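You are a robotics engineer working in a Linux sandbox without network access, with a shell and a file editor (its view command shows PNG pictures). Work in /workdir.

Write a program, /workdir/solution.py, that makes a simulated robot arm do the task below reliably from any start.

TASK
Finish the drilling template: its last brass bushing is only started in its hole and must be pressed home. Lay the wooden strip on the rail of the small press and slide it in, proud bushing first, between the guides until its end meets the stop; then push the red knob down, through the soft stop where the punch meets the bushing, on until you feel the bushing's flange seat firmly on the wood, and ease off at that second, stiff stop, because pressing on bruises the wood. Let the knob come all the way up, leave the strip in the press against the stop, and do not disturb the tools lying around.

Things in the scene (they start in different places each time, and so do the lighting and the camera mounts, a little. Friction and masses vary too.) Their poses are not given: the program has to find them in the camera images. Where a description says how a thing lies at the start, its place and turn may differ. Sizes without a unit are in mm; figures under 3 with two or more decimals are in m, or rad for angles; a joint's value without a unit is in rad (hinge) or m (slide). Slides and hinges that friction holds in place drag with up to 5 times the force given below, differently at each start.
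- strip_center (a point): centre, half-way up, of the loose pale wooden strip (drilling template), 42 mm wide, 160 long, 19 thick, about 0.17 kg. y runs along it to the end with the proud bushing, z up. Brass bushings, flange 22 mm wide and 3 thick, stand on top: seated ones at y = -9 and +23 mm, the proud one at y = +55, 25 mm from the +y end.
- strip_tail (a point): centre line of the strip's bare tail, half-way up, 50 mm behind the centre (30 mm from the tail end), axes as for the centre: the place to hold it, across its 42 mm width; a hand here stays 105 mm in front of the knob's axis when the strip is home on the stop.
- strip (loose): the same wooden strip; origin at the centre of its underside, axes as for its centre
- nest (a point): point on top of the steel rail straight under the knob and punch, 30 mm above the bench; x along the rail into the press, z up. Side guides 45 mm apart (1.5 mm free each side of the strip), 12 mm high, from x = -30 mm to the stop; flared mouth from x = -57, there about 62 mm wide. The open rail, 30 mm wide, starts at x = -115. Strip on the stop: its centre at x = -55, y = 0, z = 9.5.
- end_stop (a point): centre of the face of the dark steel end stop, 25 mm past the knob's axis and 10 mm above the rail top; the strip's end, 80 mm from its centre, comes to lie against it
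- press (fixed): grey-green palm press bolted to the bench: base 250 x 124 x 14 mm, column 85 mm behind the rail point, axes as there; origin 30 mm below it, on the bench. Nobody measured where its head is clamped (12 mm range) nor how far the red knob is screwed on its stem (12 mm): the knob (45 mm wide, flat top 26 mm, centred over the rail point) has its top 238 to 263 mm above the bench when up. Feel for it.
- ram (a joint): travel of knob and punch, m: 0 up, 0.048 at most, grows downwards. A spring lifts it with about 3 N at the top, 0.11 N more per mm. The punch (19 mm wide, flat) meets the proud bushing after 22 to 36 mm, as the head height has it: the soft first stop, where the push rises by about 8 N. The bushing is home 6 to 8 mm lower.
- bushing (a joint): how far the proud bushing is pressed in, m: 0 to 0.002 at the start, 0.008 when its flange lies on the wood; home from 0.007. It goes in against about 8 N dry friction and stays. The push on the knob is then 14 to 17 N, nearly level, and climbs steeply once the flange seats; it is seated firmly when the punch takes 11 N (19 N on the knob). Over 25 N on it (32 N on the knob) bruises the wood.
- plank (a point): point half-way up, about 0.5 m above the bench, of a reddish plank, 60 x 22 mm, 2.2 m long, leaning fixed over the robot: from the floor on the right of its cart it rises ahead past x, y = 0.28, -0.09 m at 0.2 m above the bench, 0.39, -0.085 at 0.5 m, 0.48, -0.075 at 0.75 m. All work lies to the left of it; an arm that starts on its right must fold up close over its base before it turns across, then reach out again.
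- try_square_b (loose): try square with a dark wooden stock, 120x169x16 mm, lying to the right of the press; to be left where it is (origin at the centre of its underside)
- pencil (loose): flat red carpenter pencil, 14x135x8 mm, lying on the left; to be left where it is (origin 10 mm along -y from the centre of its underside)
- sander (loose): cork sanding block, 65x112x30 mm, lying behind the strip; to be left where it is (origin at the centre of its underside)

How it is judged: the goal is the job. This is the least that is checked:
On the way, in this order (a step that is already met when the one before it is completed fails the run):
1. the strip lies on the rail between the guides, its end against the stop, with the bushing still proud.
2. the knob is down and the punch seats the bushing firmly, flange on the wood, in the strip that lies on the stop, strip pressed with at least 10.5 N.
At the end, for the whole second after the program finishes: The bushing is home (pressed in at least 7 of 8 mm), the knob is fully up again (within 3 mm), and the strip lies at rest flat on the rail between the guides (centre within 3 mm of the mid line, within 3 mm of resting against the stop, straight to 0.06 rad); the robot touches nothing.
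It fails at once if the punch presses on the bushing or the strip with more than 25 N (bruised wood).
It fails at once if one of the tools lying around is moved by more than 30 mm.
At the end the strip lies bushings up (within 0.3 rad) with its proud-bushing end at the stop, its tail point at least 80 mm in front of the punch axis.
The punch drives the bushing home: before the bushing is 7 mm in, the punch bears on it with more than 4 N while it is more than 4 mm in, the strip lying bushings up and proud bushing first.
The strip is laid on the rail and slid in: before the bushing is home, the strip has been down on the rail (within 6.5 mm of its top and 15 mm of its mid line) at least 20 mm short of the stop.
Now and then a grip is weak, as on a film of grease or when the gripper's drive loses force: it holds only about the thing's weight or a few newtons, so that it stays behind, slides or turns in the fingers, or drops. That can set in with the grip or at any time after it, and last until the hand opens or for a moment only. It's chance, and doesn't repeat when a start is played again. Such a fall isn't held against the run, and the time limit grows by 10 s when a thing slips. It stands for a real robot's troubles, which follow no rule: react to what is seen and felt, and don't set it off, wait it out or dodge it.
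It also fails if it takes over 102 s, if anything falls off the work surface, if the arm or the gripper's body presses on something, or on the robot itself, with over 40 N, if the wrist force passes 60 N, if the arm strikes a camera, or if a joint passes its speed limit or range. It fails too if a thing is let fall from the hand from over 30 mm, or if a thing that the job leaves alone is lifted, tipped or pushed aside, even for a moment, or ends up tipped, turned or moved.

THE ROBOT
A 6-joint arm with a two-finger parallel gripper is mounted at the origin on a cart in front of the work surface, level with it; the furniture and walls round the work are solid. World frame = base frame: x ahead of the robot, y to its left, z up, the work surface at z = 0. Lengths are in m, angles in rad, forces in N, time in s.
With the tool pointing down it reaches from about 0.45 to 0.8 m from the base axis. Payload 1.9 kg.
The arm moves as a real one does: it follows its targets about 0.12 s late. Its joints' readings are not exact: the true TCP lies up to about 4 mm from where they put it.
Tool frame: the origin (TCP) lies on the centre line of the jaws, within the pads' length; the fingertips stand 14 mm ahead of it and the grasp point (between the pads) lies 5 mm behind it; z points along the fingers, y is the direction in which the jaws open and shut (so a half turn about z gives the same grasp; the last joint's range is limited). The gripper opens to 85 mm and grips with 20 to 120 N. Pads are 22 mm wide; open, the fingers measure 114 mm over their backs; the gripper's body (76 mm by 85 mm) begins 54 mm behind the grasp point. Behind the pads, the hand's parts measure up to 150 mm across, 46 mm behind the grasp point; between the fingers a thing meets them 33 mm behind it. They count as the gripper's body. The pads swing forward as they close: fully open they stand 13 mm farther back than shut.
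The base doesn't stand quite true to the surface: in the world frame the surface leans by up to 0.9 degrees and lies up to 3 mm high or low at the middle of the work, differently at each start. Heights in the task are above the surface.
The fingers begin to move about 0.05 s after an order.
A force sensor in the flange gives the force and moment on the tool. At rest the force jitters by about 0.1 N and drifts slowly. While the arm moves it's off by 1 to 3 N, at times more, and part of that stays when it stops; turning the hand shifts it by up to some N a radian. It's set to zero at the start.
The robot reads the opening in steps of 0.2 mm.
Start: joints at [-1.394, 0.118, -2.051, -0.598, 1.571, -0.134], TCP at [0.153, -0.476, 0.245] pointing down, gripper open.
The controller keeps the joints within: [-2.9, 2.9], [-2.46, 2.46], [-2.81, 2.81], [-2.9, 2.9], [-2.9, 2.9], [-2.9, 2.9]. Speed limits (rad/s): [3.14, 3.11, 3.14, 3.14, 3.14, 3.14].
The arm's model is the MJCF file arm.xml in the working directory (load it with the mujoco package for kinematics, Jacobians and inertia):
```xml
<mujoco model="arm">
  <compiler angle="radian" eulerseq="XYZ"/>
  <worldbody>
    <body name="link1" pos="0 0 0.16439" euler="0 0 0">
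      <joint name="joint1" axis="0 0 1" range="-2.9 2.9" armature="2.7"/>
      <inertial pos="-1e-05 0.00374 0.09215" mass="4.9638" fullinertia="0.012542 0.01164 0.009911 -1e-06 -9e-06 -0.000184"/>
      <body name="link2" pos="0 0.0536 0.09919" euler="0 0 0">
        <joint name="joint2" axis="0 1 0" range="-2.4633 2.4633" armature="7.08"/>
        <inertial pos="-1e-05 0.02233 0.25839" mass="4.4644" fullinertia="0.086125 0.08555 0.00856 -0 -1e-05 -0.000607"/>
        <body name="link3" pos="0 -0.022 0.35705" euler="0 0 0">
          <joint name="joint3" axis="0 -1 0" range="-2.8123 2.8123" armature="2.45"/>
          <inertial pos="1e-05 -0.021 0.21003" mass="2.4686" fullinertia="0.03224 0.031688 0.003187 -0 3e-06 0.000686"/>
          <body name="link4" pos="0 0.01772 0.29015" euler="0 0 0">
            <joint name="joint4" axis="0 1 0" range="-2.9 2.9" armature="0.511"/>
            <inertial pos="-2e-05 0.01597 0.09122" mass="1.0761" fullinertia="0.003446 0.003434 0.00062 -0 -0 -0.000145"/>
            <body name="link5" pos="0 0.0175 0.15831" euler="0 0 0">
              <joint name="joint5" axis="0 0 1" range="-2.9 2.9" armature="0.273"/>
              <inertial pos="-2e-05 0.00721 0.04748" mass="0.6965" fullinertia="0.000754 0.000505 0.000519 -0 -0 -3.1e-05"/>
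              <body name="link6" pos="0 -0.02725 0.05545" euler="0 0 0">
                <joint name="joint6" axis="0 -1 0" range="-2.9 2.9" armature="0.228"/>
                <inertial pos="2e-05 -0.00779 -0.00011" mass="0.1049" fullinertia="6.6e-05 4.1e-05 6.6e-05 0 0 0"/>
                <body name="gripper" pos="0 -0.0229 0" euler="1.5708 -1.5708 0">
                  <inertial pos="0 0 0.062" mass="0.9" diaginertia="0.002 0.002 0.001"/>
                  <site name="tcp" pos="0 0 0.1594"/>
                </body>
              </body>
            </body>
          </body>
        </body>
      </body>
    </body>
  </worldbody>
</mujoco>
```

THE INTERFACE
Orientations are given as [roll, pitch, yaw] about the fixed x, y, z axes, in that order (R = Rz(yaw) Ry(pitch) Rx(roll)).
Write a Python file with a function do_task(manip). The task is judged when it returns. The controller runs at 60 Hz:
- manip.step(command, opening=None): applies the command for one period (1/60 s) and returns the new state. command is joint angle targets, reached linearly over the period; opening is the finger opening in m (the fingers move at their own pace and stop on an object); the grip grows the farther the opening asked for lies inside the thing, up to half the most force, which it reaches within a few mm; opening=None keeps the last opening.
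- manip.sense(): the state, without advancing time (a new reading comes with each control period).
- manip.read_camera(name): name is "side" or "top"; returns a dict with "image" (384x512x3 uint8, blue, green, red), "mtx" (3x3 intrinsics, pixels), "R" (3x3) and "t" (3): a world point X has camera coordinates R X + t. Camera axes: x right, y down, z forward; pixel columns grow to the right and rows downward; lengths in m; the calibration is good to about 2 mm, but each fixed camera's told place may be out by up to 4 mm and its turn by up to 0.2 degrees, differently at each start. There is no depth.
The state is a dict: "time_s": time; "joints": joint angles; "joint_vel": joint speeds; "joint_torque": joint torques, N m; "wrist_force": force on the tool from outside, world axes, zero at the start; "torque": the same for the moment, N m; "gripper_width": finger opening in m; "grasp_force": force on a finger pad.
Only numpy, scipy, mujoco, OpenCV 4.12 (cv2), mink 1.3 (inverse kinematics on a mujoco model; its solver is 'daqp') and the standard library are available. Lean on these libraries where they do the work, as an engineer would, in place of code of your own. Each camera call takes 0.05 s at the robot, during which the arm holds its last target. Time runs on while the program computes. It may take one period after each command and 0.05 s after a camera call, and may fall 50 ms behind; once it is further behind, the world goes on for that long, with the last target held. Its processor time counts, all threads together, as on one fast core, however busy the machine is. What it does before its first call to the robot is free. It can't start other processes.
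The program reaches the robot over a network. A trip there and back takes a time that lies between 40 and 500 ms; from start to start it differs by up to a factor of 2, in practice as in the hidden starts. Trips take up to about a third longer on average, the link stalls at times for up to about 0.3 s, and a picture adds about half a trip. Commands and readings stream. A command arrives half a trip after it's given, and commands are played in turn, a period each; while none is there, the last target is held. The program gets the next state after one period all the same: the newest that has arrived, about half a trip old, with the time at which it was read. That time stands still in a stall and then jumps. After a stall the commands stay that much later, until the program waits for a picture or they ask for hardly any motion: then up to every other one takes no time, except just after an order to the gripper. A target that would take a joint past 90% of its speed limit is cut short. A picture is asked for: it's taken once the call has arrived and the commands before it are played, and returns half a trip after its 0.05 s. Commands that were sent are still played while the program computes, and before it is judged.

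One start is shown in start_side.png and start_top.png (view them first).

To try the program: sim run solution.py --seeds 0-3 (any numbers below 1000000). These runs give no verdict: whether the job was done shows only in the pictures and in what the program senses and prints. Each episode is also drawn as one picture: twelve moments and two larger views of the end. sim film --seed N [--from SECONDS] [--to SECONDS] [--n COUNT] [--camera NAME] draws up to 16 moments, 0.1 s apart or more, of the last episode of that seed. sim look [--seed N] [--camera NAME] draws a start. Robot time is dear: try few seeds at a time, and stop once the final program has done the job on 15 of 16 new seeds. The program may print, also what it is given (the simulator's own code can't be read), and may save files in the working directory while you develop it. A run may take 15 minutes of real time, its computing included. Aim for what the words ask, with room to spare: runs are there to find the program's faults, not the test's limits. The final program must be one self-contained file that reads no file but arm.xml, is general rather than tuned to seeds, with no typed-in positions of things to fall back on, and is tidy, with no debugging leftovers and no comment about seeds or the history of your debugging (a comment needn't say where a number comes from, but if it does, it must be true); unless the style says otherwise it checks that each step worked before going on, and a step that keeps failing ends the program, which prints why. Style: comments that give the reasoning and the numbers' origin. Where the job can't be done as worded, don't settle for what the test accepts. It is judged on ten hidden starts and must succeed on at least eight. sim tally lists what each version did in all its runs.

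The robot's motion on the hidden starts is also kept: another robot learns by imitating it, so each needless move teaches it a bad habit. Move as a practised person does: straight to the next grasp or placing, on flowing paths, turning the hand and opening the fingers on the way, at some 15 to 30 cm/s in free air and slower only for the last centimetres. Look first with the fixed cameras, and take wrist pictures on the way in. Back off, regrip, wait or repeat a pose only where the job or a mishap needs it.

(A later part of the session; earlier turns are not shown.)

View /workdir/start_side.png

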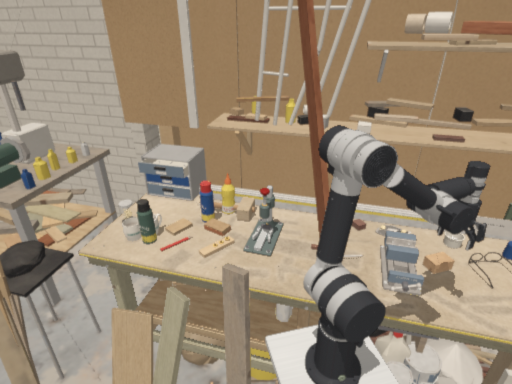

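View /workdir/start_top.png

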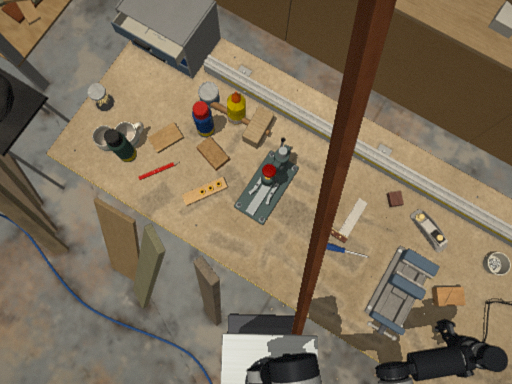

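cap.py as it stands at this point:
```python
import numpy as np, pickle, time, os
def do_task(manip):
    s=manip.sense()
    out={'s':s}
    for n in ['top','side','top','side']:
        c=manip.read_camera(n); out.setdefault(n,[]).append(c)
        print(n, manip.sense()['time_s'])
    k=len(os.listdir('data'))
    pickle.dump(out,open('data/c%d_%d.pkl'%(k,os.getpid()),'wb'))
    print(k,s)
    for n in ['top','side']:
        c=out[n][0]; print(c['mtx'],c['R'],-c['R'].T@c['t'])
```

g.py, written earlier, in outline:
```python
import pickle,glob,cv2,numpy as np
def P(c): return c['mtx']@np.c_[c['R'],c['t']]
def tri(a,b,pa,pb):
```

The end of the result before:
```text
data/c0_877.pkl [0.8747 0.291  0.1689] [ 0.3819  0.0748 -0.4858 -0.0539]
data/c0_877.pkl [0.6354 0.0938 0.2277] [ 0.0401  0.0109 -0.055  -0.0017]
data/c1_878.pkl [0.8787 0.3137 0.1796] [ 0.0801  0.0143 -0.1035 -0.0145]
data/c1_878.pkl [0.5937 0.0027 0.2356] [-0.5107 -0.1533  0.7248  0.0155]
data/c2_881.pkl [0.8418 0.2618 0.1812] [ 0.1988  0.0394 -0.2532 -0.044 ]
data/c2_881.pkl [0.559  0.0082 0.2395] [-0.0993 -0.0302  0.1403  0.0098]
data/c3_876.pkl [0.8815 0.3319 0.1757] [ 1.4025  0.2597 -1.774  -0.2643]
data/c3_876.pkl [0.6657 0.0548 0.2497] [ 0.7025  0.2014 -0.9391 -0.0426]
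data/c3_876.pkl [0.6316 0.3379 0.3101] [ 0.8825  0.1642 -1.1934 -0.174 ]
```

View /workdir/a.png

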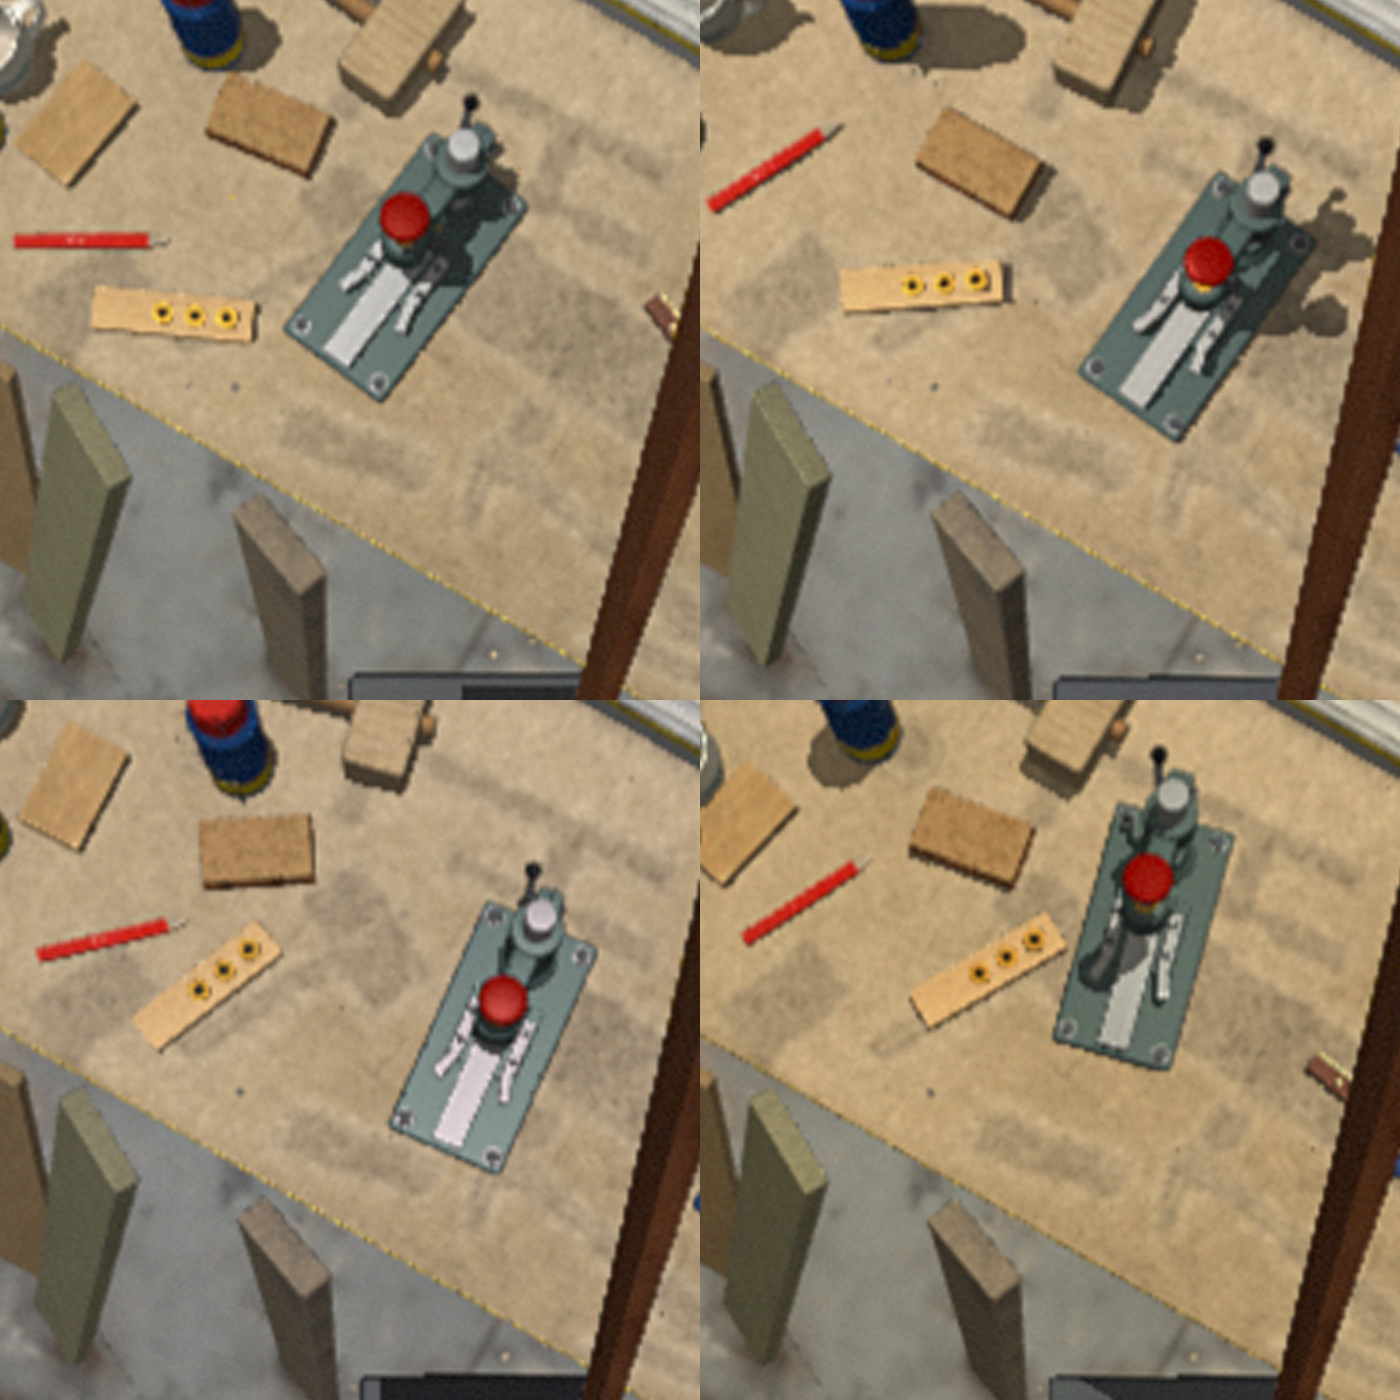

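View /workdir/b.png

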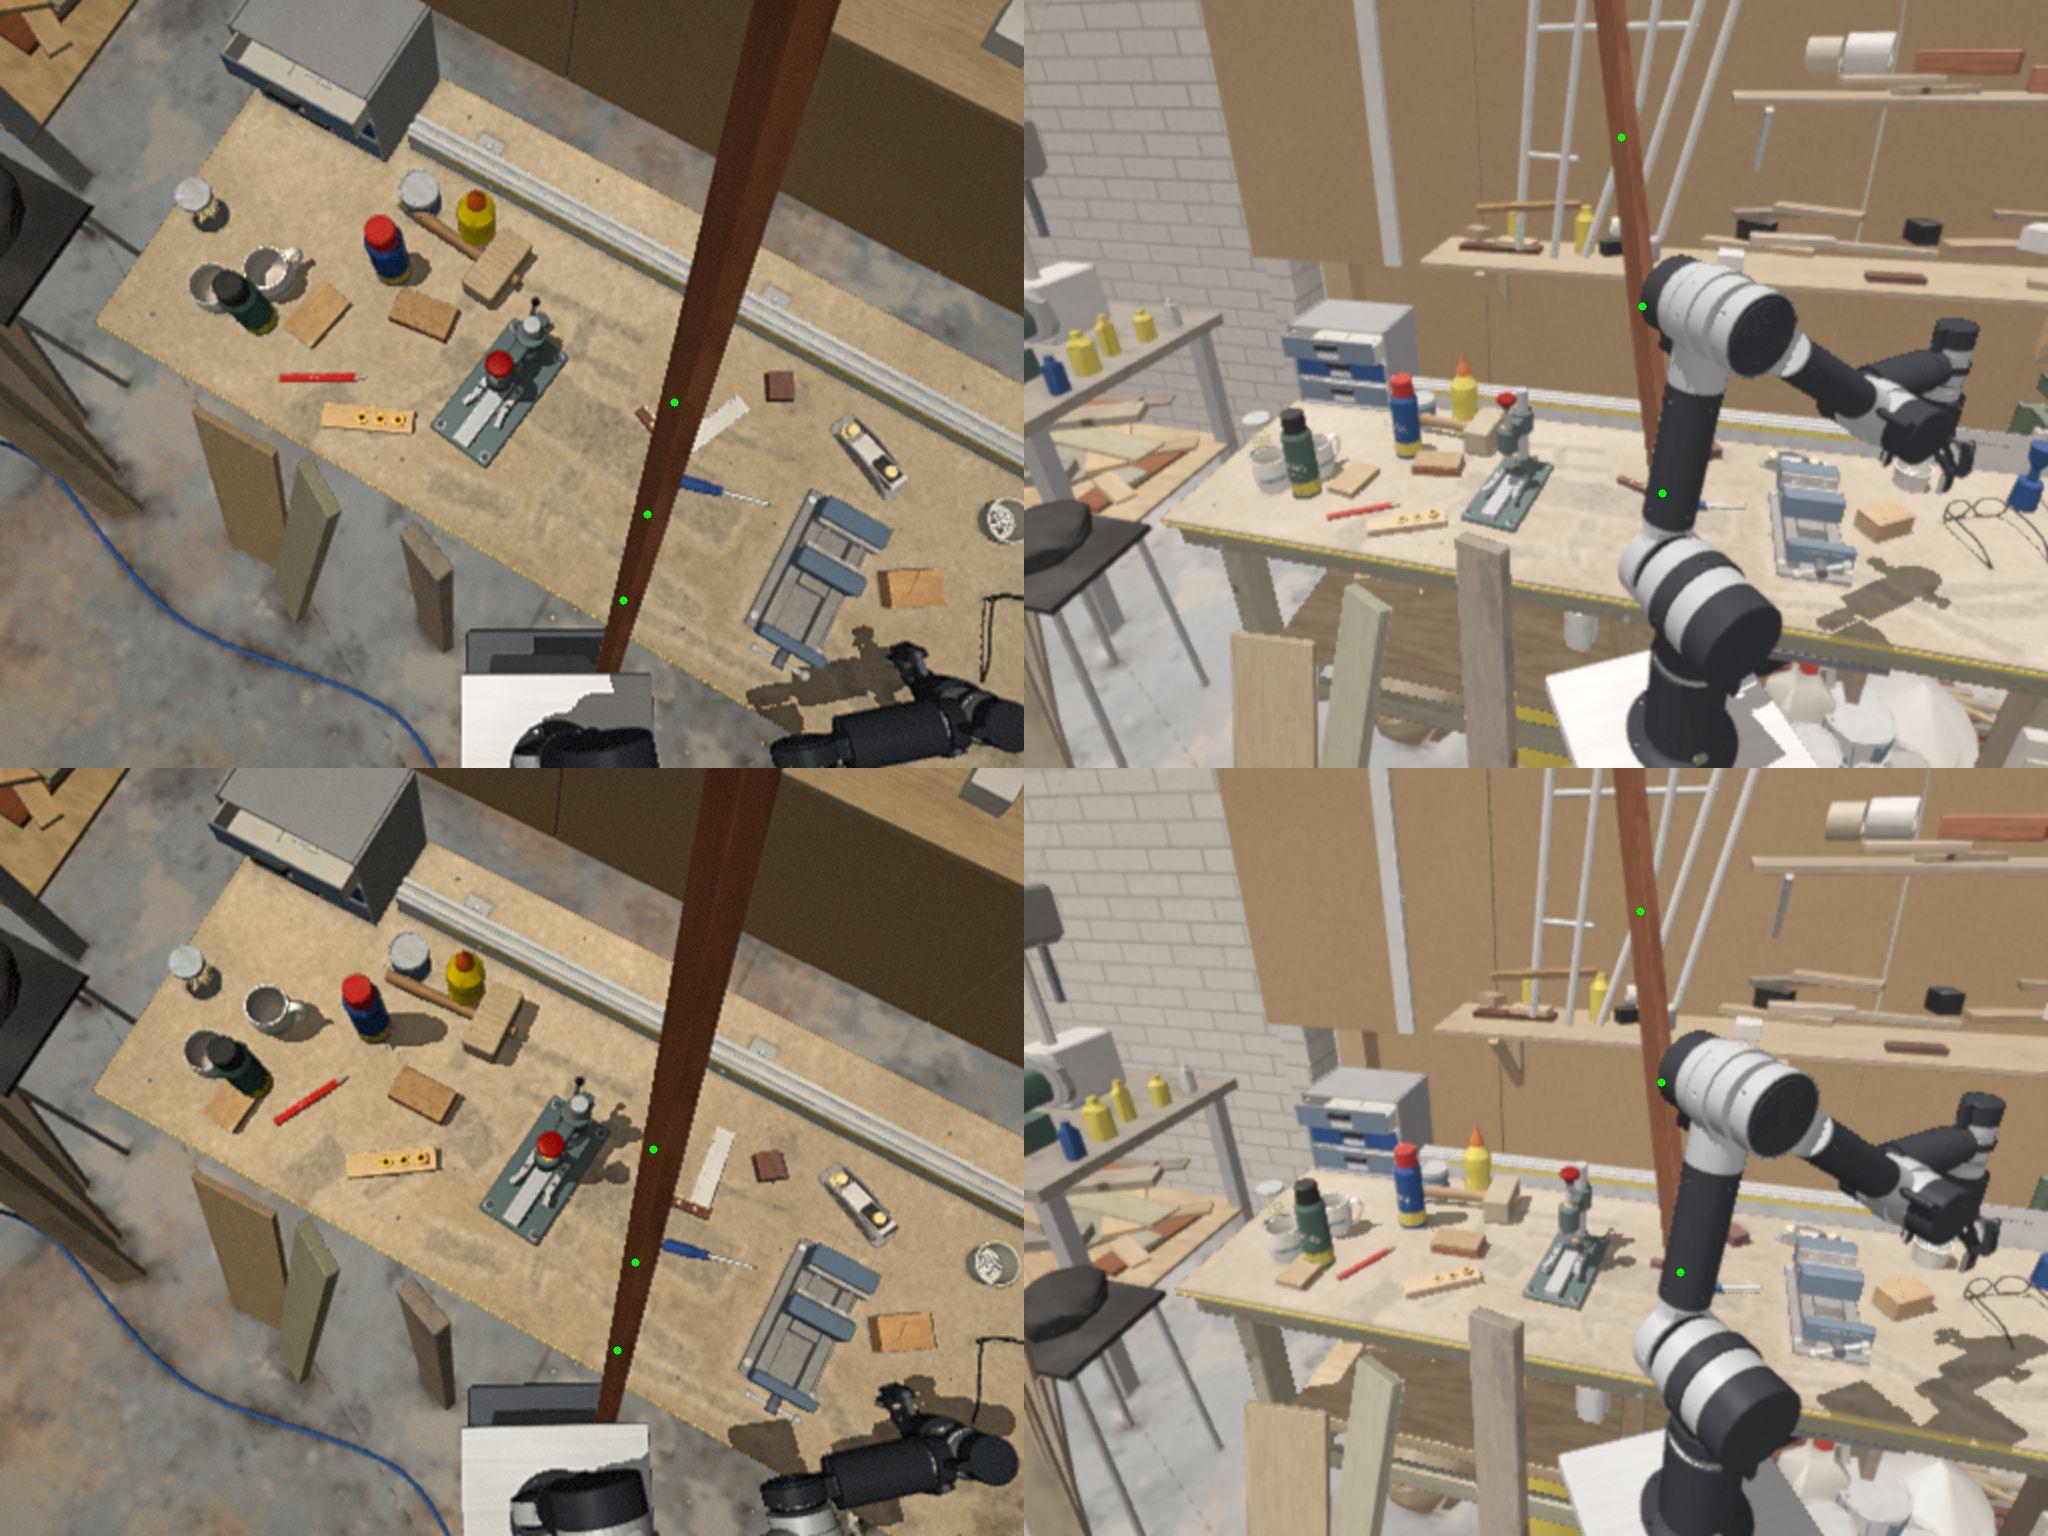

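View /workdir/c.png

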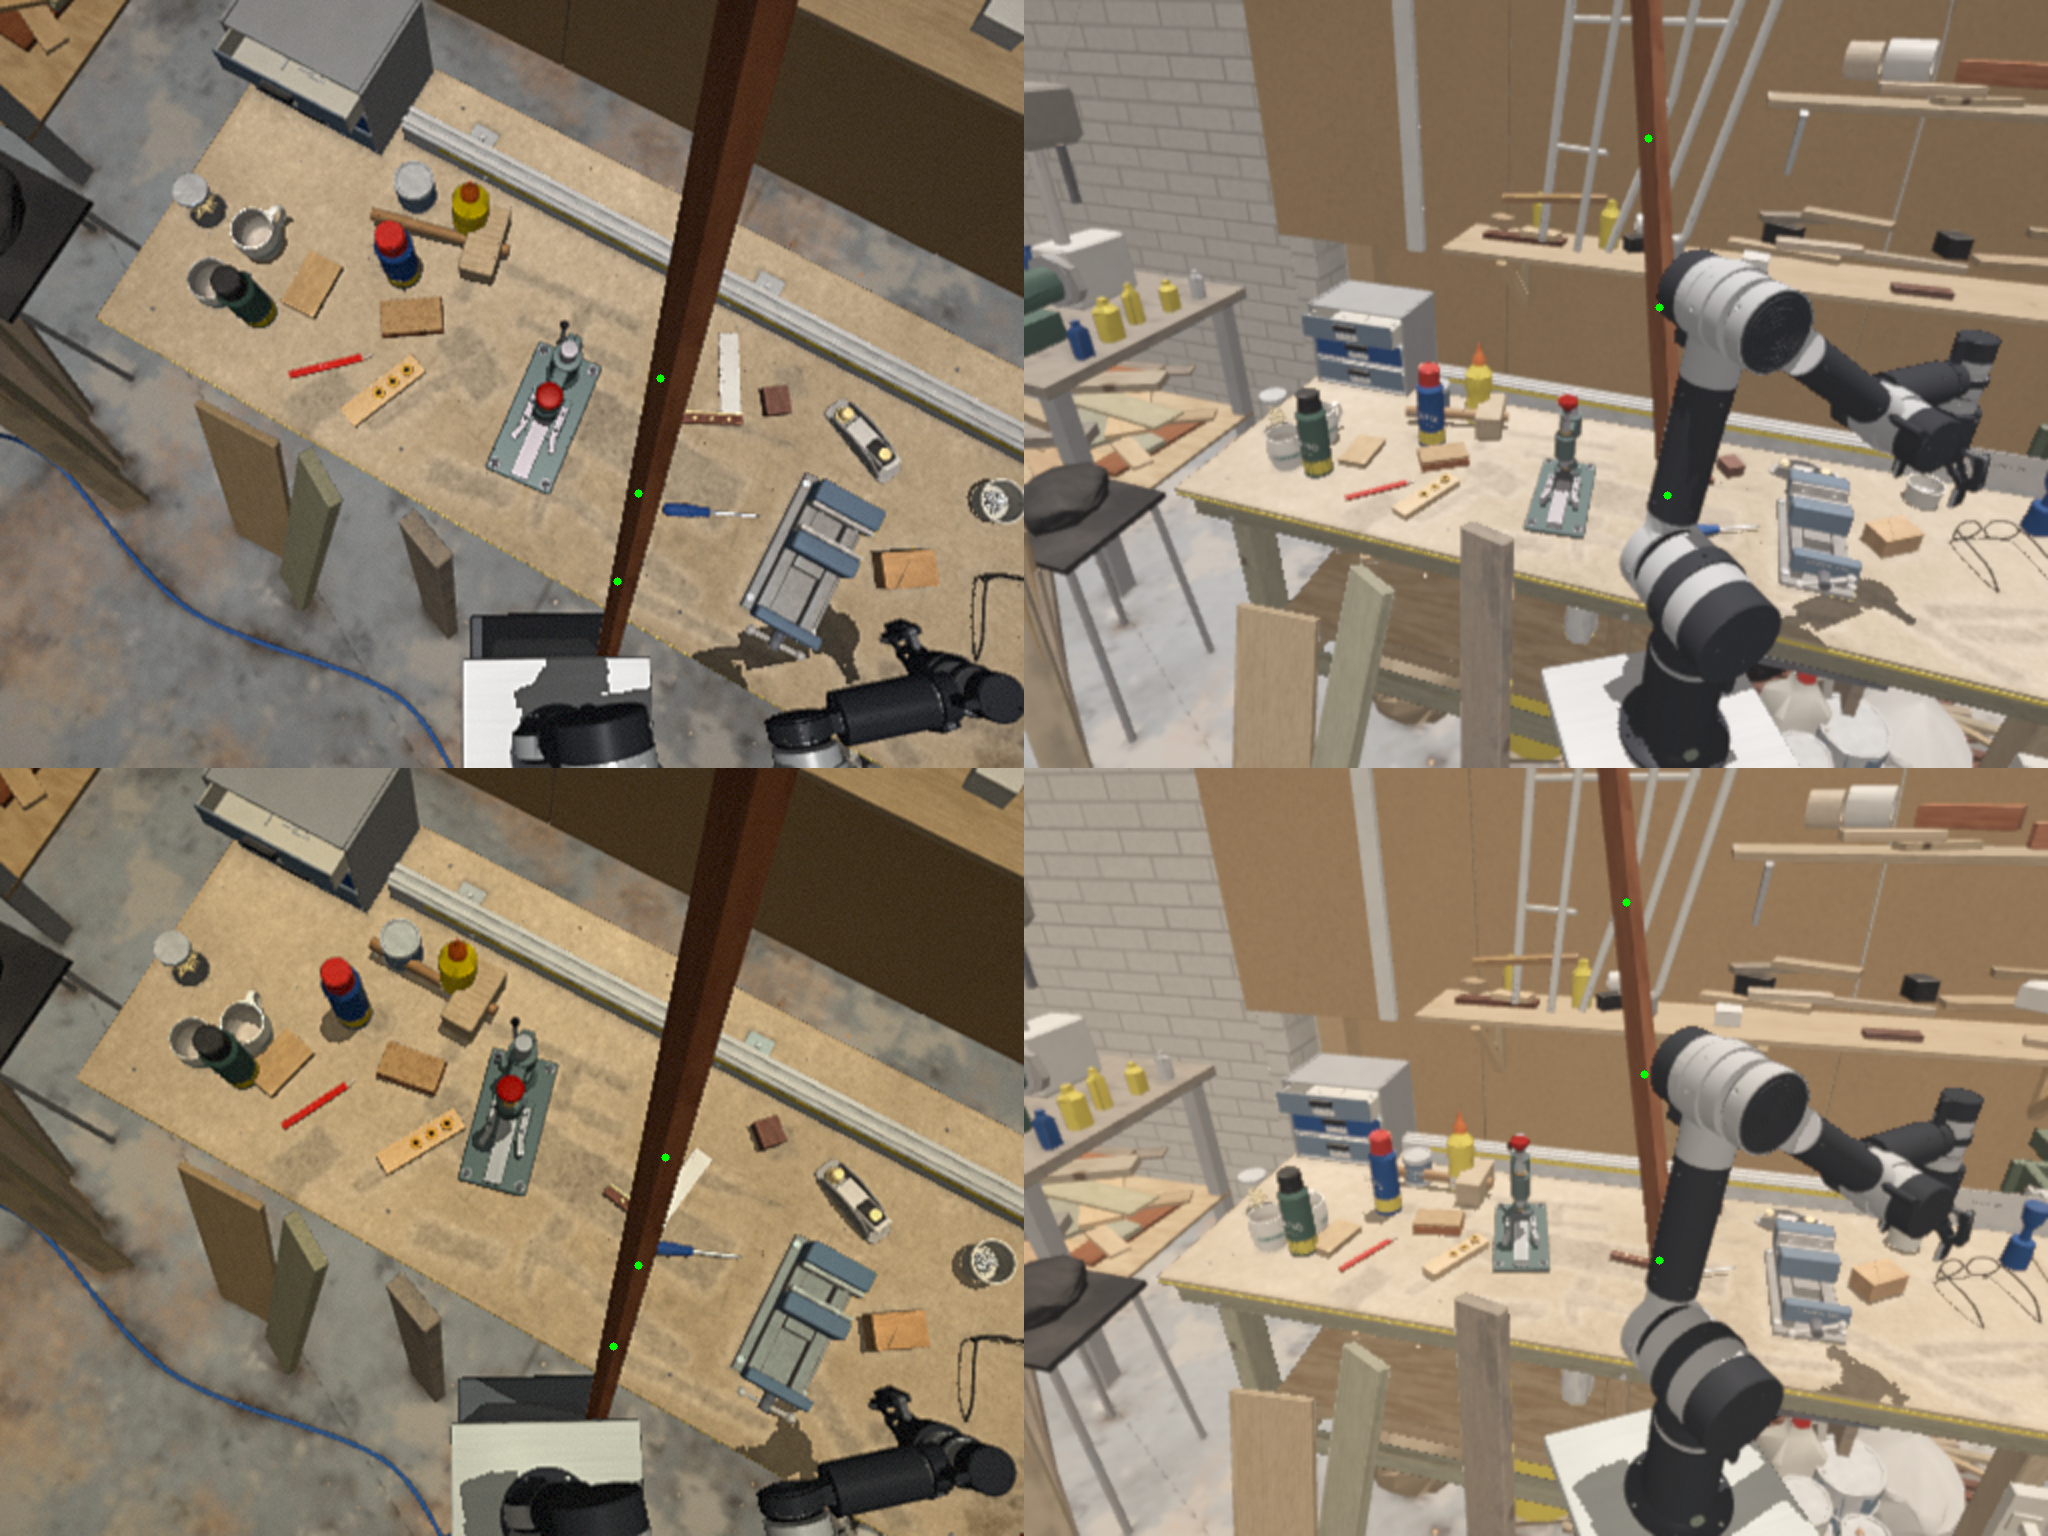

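```bash
cd /workdir; cat > cap.py <<'E'
import pickle, os
def do_task(manip):
    out={'s':manip.sense()}
    for n in ['top','side']:
        out[n]=[manip.read_camera(n)]
    pickle.dump(out,open('data/cc_%d.pkl'%(os.getpid()),'wb'))
E
sim run cap.py --seeds 4-15 | grep -c ran; python3 g.py | awk '$2!~/0.8/'
cat > arm.py <<'E'
import pickle,glob,cv2,numpy as np,mujoco
from g import P,tri
m=mujoco.MjModel.from_xml_path('arm.xml');D=mujoco.MjData(m)
d=pickle.load(open('data/c0_877.pkl','rb'));D.qpos[:]=d['s']['joints'];mujoco.mj_kinematics(m,D)
a,b=d['top'][0],d['side'][0]
print('board',tri(a,b,(212,278),(229,272)),tri(a,b,(160,243),(172,299)))
S=4
im=cv2.resize(b['image'],None,fx=S,fy=S,interpolation=cv2.INTER_CUBIC); it=cv2.resize(a['image'],None,fx=S,fy=S,interpolation=cv2.INTER_CUBIC)
im=(255*(im/255.)**.6).astype(np.uint8);it=(255*(it/255.)**.6).astype(np.uint8)
def pr(c,X):
    p=P(c)@np.r_[X,1];return tuple(((p[:2]/p[2]+.5)*S).astype(int))
for c,I in((b,im),(a,it)):
  for k,(y0,r) in {2:(-.11,.07),3:(-.075,.06),4:(-.075,.045)}.items():
    R=D.xmat[k].reshape(3,3);o=D.xpos[k]
    for y in np.arange(-.14,.141,.02): cv2.circle(I,pr(c,o+R[:,1]*y),4 if abs(y)<1e-6 else 2,(0,255,0),-1)
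    for t in np.arange(0,6.28,.2): cv2.circle(I,pr(c,o+R@[r*np.cos(t),y0,r*np.sin(t)]),1,(0,0,255),-1)
  for k in (5,6,7): cv2.circle(I,pr(c,D.xpos[k]),3,(255,255,0),-1)
  cv2.circle(I,pr(c,D.site_xpos[0]),3,(255,255,0),-1)
cv2.imwrite('a.png',np.vstack([im[450:1450,1100:],it[1136:,1100:]]))
E
python3 arm.py | tail -1
```

View /workdir/a.png

```text
12
data/c0_877.pkl [0.6354 0.0938 0.2277] [ 0.0401  0.0109 -0.055  -0.0017]
data/c1_878.pkl [0.5937 0.0027 0.2356] [-0.5107 -0.1533  0.7248  0.0155]
data/c2_881.pkl [0.559  0.0082 0.2395] [-0.0993 -0.0302  0.1403  0.0098]
data/c3_876.pkl [0.6657 0.0548 0.2497] [ 0.7025  0.2014 -0.9391 -0.0426]
data/c3_876.pkl [0.6316 0.3379 0.3101] [ 0.8825  0.1642 -1.1934 -0.174 ]
data/cc_1018.pkl [ 0.9757  0.4015 -0.2299] [-0.7523 -0.1206  1.0689  0.1394]
data/cc_1018.pkl [0.5942 0.3322 0.3093] [ 1.1492  0.1906 -1.64   -0.2326]
data/cc_1018.pkl [0.66   0.3978 0.0126] [ 0.3027  0.0486 -0.4614 -0.0629]
data/cc_1018.pkl [0.5971 0.0672 0.2473] [-0.0155 -0.0041  0.0221  0.001 ]
data/cc_1019.pkl [0.6383 0.0277 0.2521] [-0.1348 -0.0319  0.1777  0.0114]
data/cc_1020.pkl [0.6962 0.4355 0.0095] [-0.1992 -0.0421  0.2946  0.0555]
data/cc_1020.pkl [ 0.6339 -0.0067  0.2536] [-0.3104 -0.1086  0.43    0.0255]
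data/cc_1023.pkl [0.9947 0.3826 0.1853] [ 0.4814  0.0643 -0.5728 -0.1082]
data/cc_1023.pkl [0.6436 0.1359 0.2354] [-0.1132 -0.0256  0.153   0.0135]
data/cc_1050.pkl [0.6104 0.0971 0.2425] [ 0.4995  0.1012 -0.6952 -0.0395]
data/cc_1053.pkl [0.7017 0.0194 0.2386] [-0.4086 -0.1542  0.5671  0.0432]
data/cc_1082.pkl [0.6349 0.0932 0.2408] [-0.1849 -0.0552  0.261   0.0214]
data/cc_1085.pkl [0.9053 0.2981 0.1718] [ 0.5     0.0864 -0.6317 -0.0923]
data/cc_1085.pkl [0.6883 0.0944 0.2389] [ 0.2681  0.0678 -0.3616 -0.0252]
data/cc_1088.pkl [0.6168 0.0093 0.2468] [ 0.2146  0.0748 -0.3003 -0.0254]
data/cc_1091.pkl [0.6769 0.0764 0.2442] [ 0.3091  0.1081 -0.4265 -0.0264]
data/cc_1091.pkl [0.6769 0.0764 0.2442] [ 0.3091  0.1081 -0.4265 -0.0264]
Traceback (most recent call last):
  File "/workdir/g.py", line 29, in <module>
    cv2.imwrite('a.png',np.vstack([np.hstack(out[:2]),np.hstack(out[2:])]))
                        ~~~~~~~~~^^^^^^^^^^^^^^^^^^^^^^^^^^^^^^^^^^^^^^^^^
ValueError: all the input array dimensions except for the concatenation axis must match exactly, but along dimension 1, the array at index 0 has size 1400 and the array at index 1 has size 9800
Traceback (most recent call last):
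  File "/workdir/arm.py", line 2, in <module>
    from g import P,tri
  File "/workdir/g.py", line 29, in <module>
    cv2.imwrite('a.png',np.vstack([np.hstack(out[:2]),np.hstack(out[2:])]))
                        ~~~~~~~~~^^^^^^^^^^^^^^^^^^^^^^^^^^^^^^^^^^^^^^^^^
ValueError: all the input array dimensions except for the concatenation axis must match exactly, but along dimension 1, the array at index 0 has size 1400 and the array at index 1 has size 9800
```

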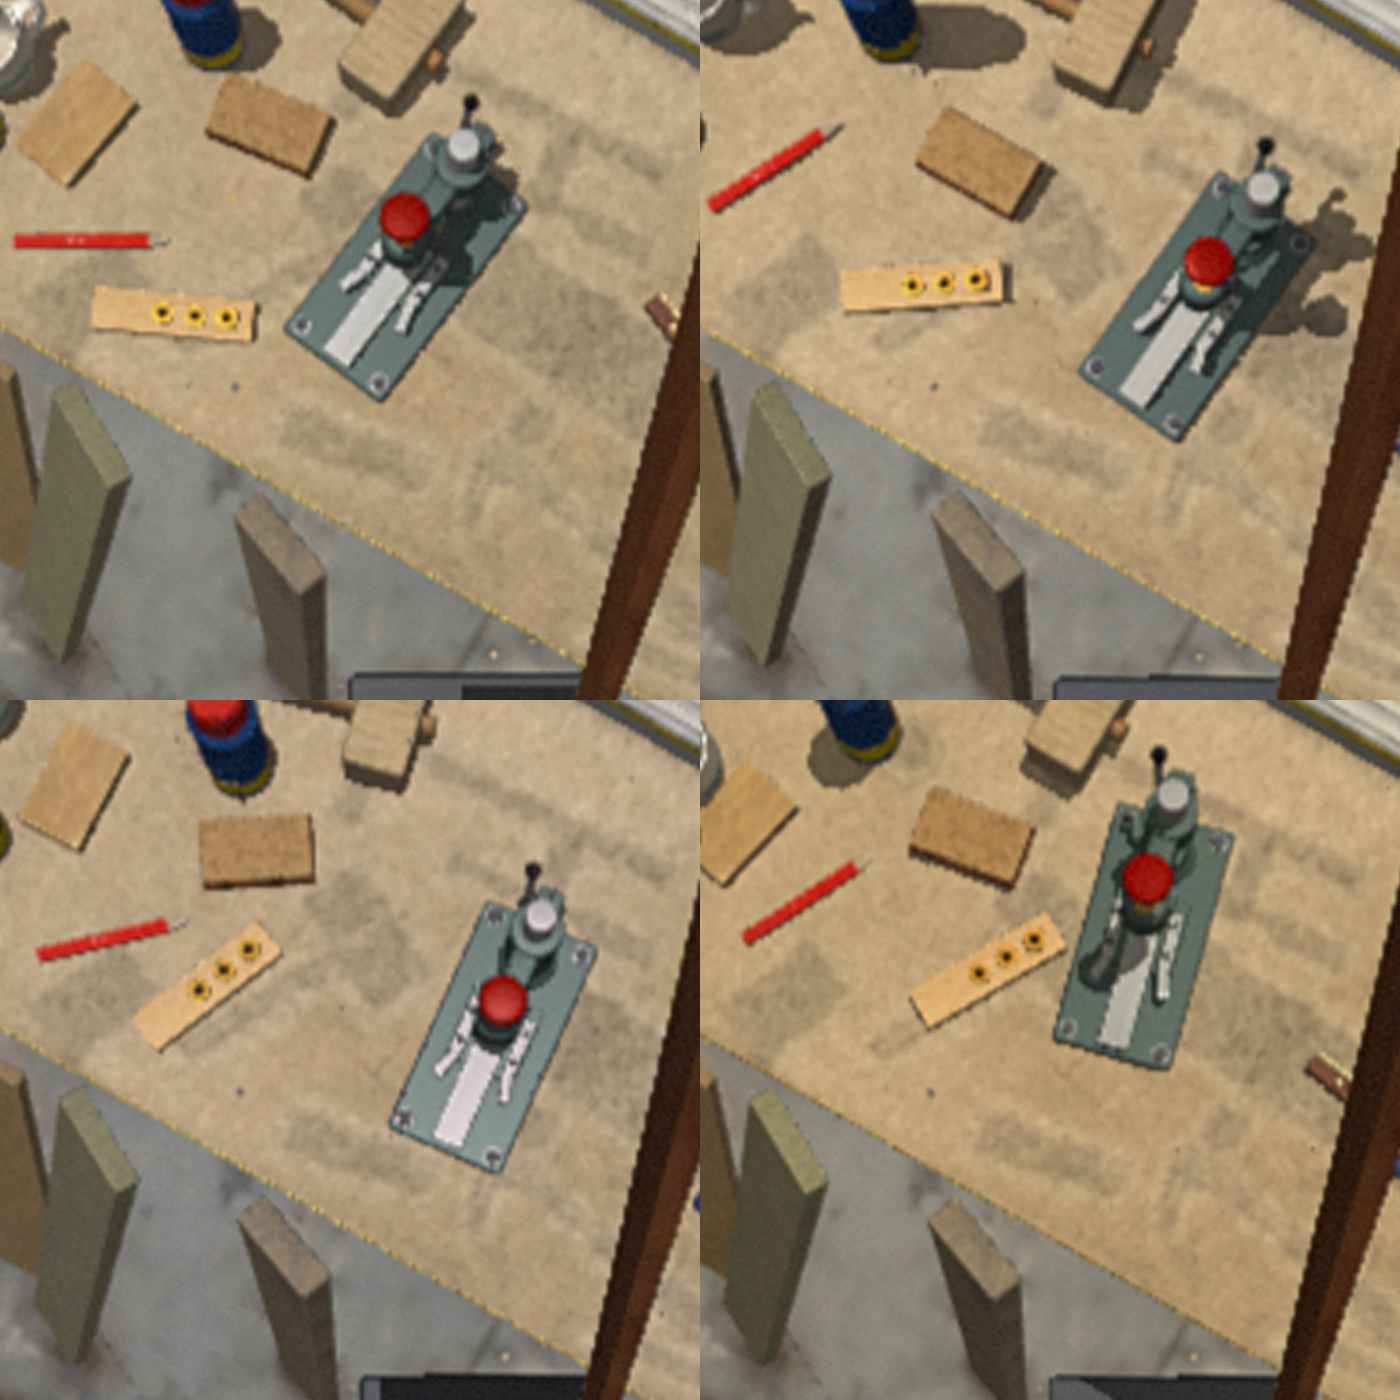

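```bash
cd /workdir; head -6 g.py > u.py; sed -i 's/from g import/from u import/' arm.py; ls data; python3 arm.py
cat > g2.py <<'E'
from u import *
out=[]
for f in sorted(glob.glob('data/cc*.pkl')):
    c=pickle.load(open(f,'rb'))['top'][0]
    M=np.array([[0,-.0015,.9],[-.0015,0,.55],[0,0,.014],[0,0,1]])
    out.append(cv2.warpPerspective(c['image'],P(c)@M,(480,400),flags=cv2.INTER_CUBIC|cv2.WARP_INVERSE_MAP))
while len(out)%4: out.append(out[0]*0)
cv2.imwrite('b.png',np.vstack([np.hstack(out[i:i+4]) for i in range(0,len(out),4)]))
E
python3 g2.py
```

View /workdir/a.png

View /workdir/b.png

```text
c0_877.pkl
c1_878.pkl
c2_881.pkl
c3_876.pkl
cc_1018.pkl
cc_1019.pkl
cc_1020.pkl
cc_1023.pkl
cc_1050.pkl
cc_1053.pkl
cc_1056.pkl
cc_1059.pkl
cc_1082.pkl
cc_1085.pkl
cc_1088.pkl
cc_1091.pkl
board None None
```

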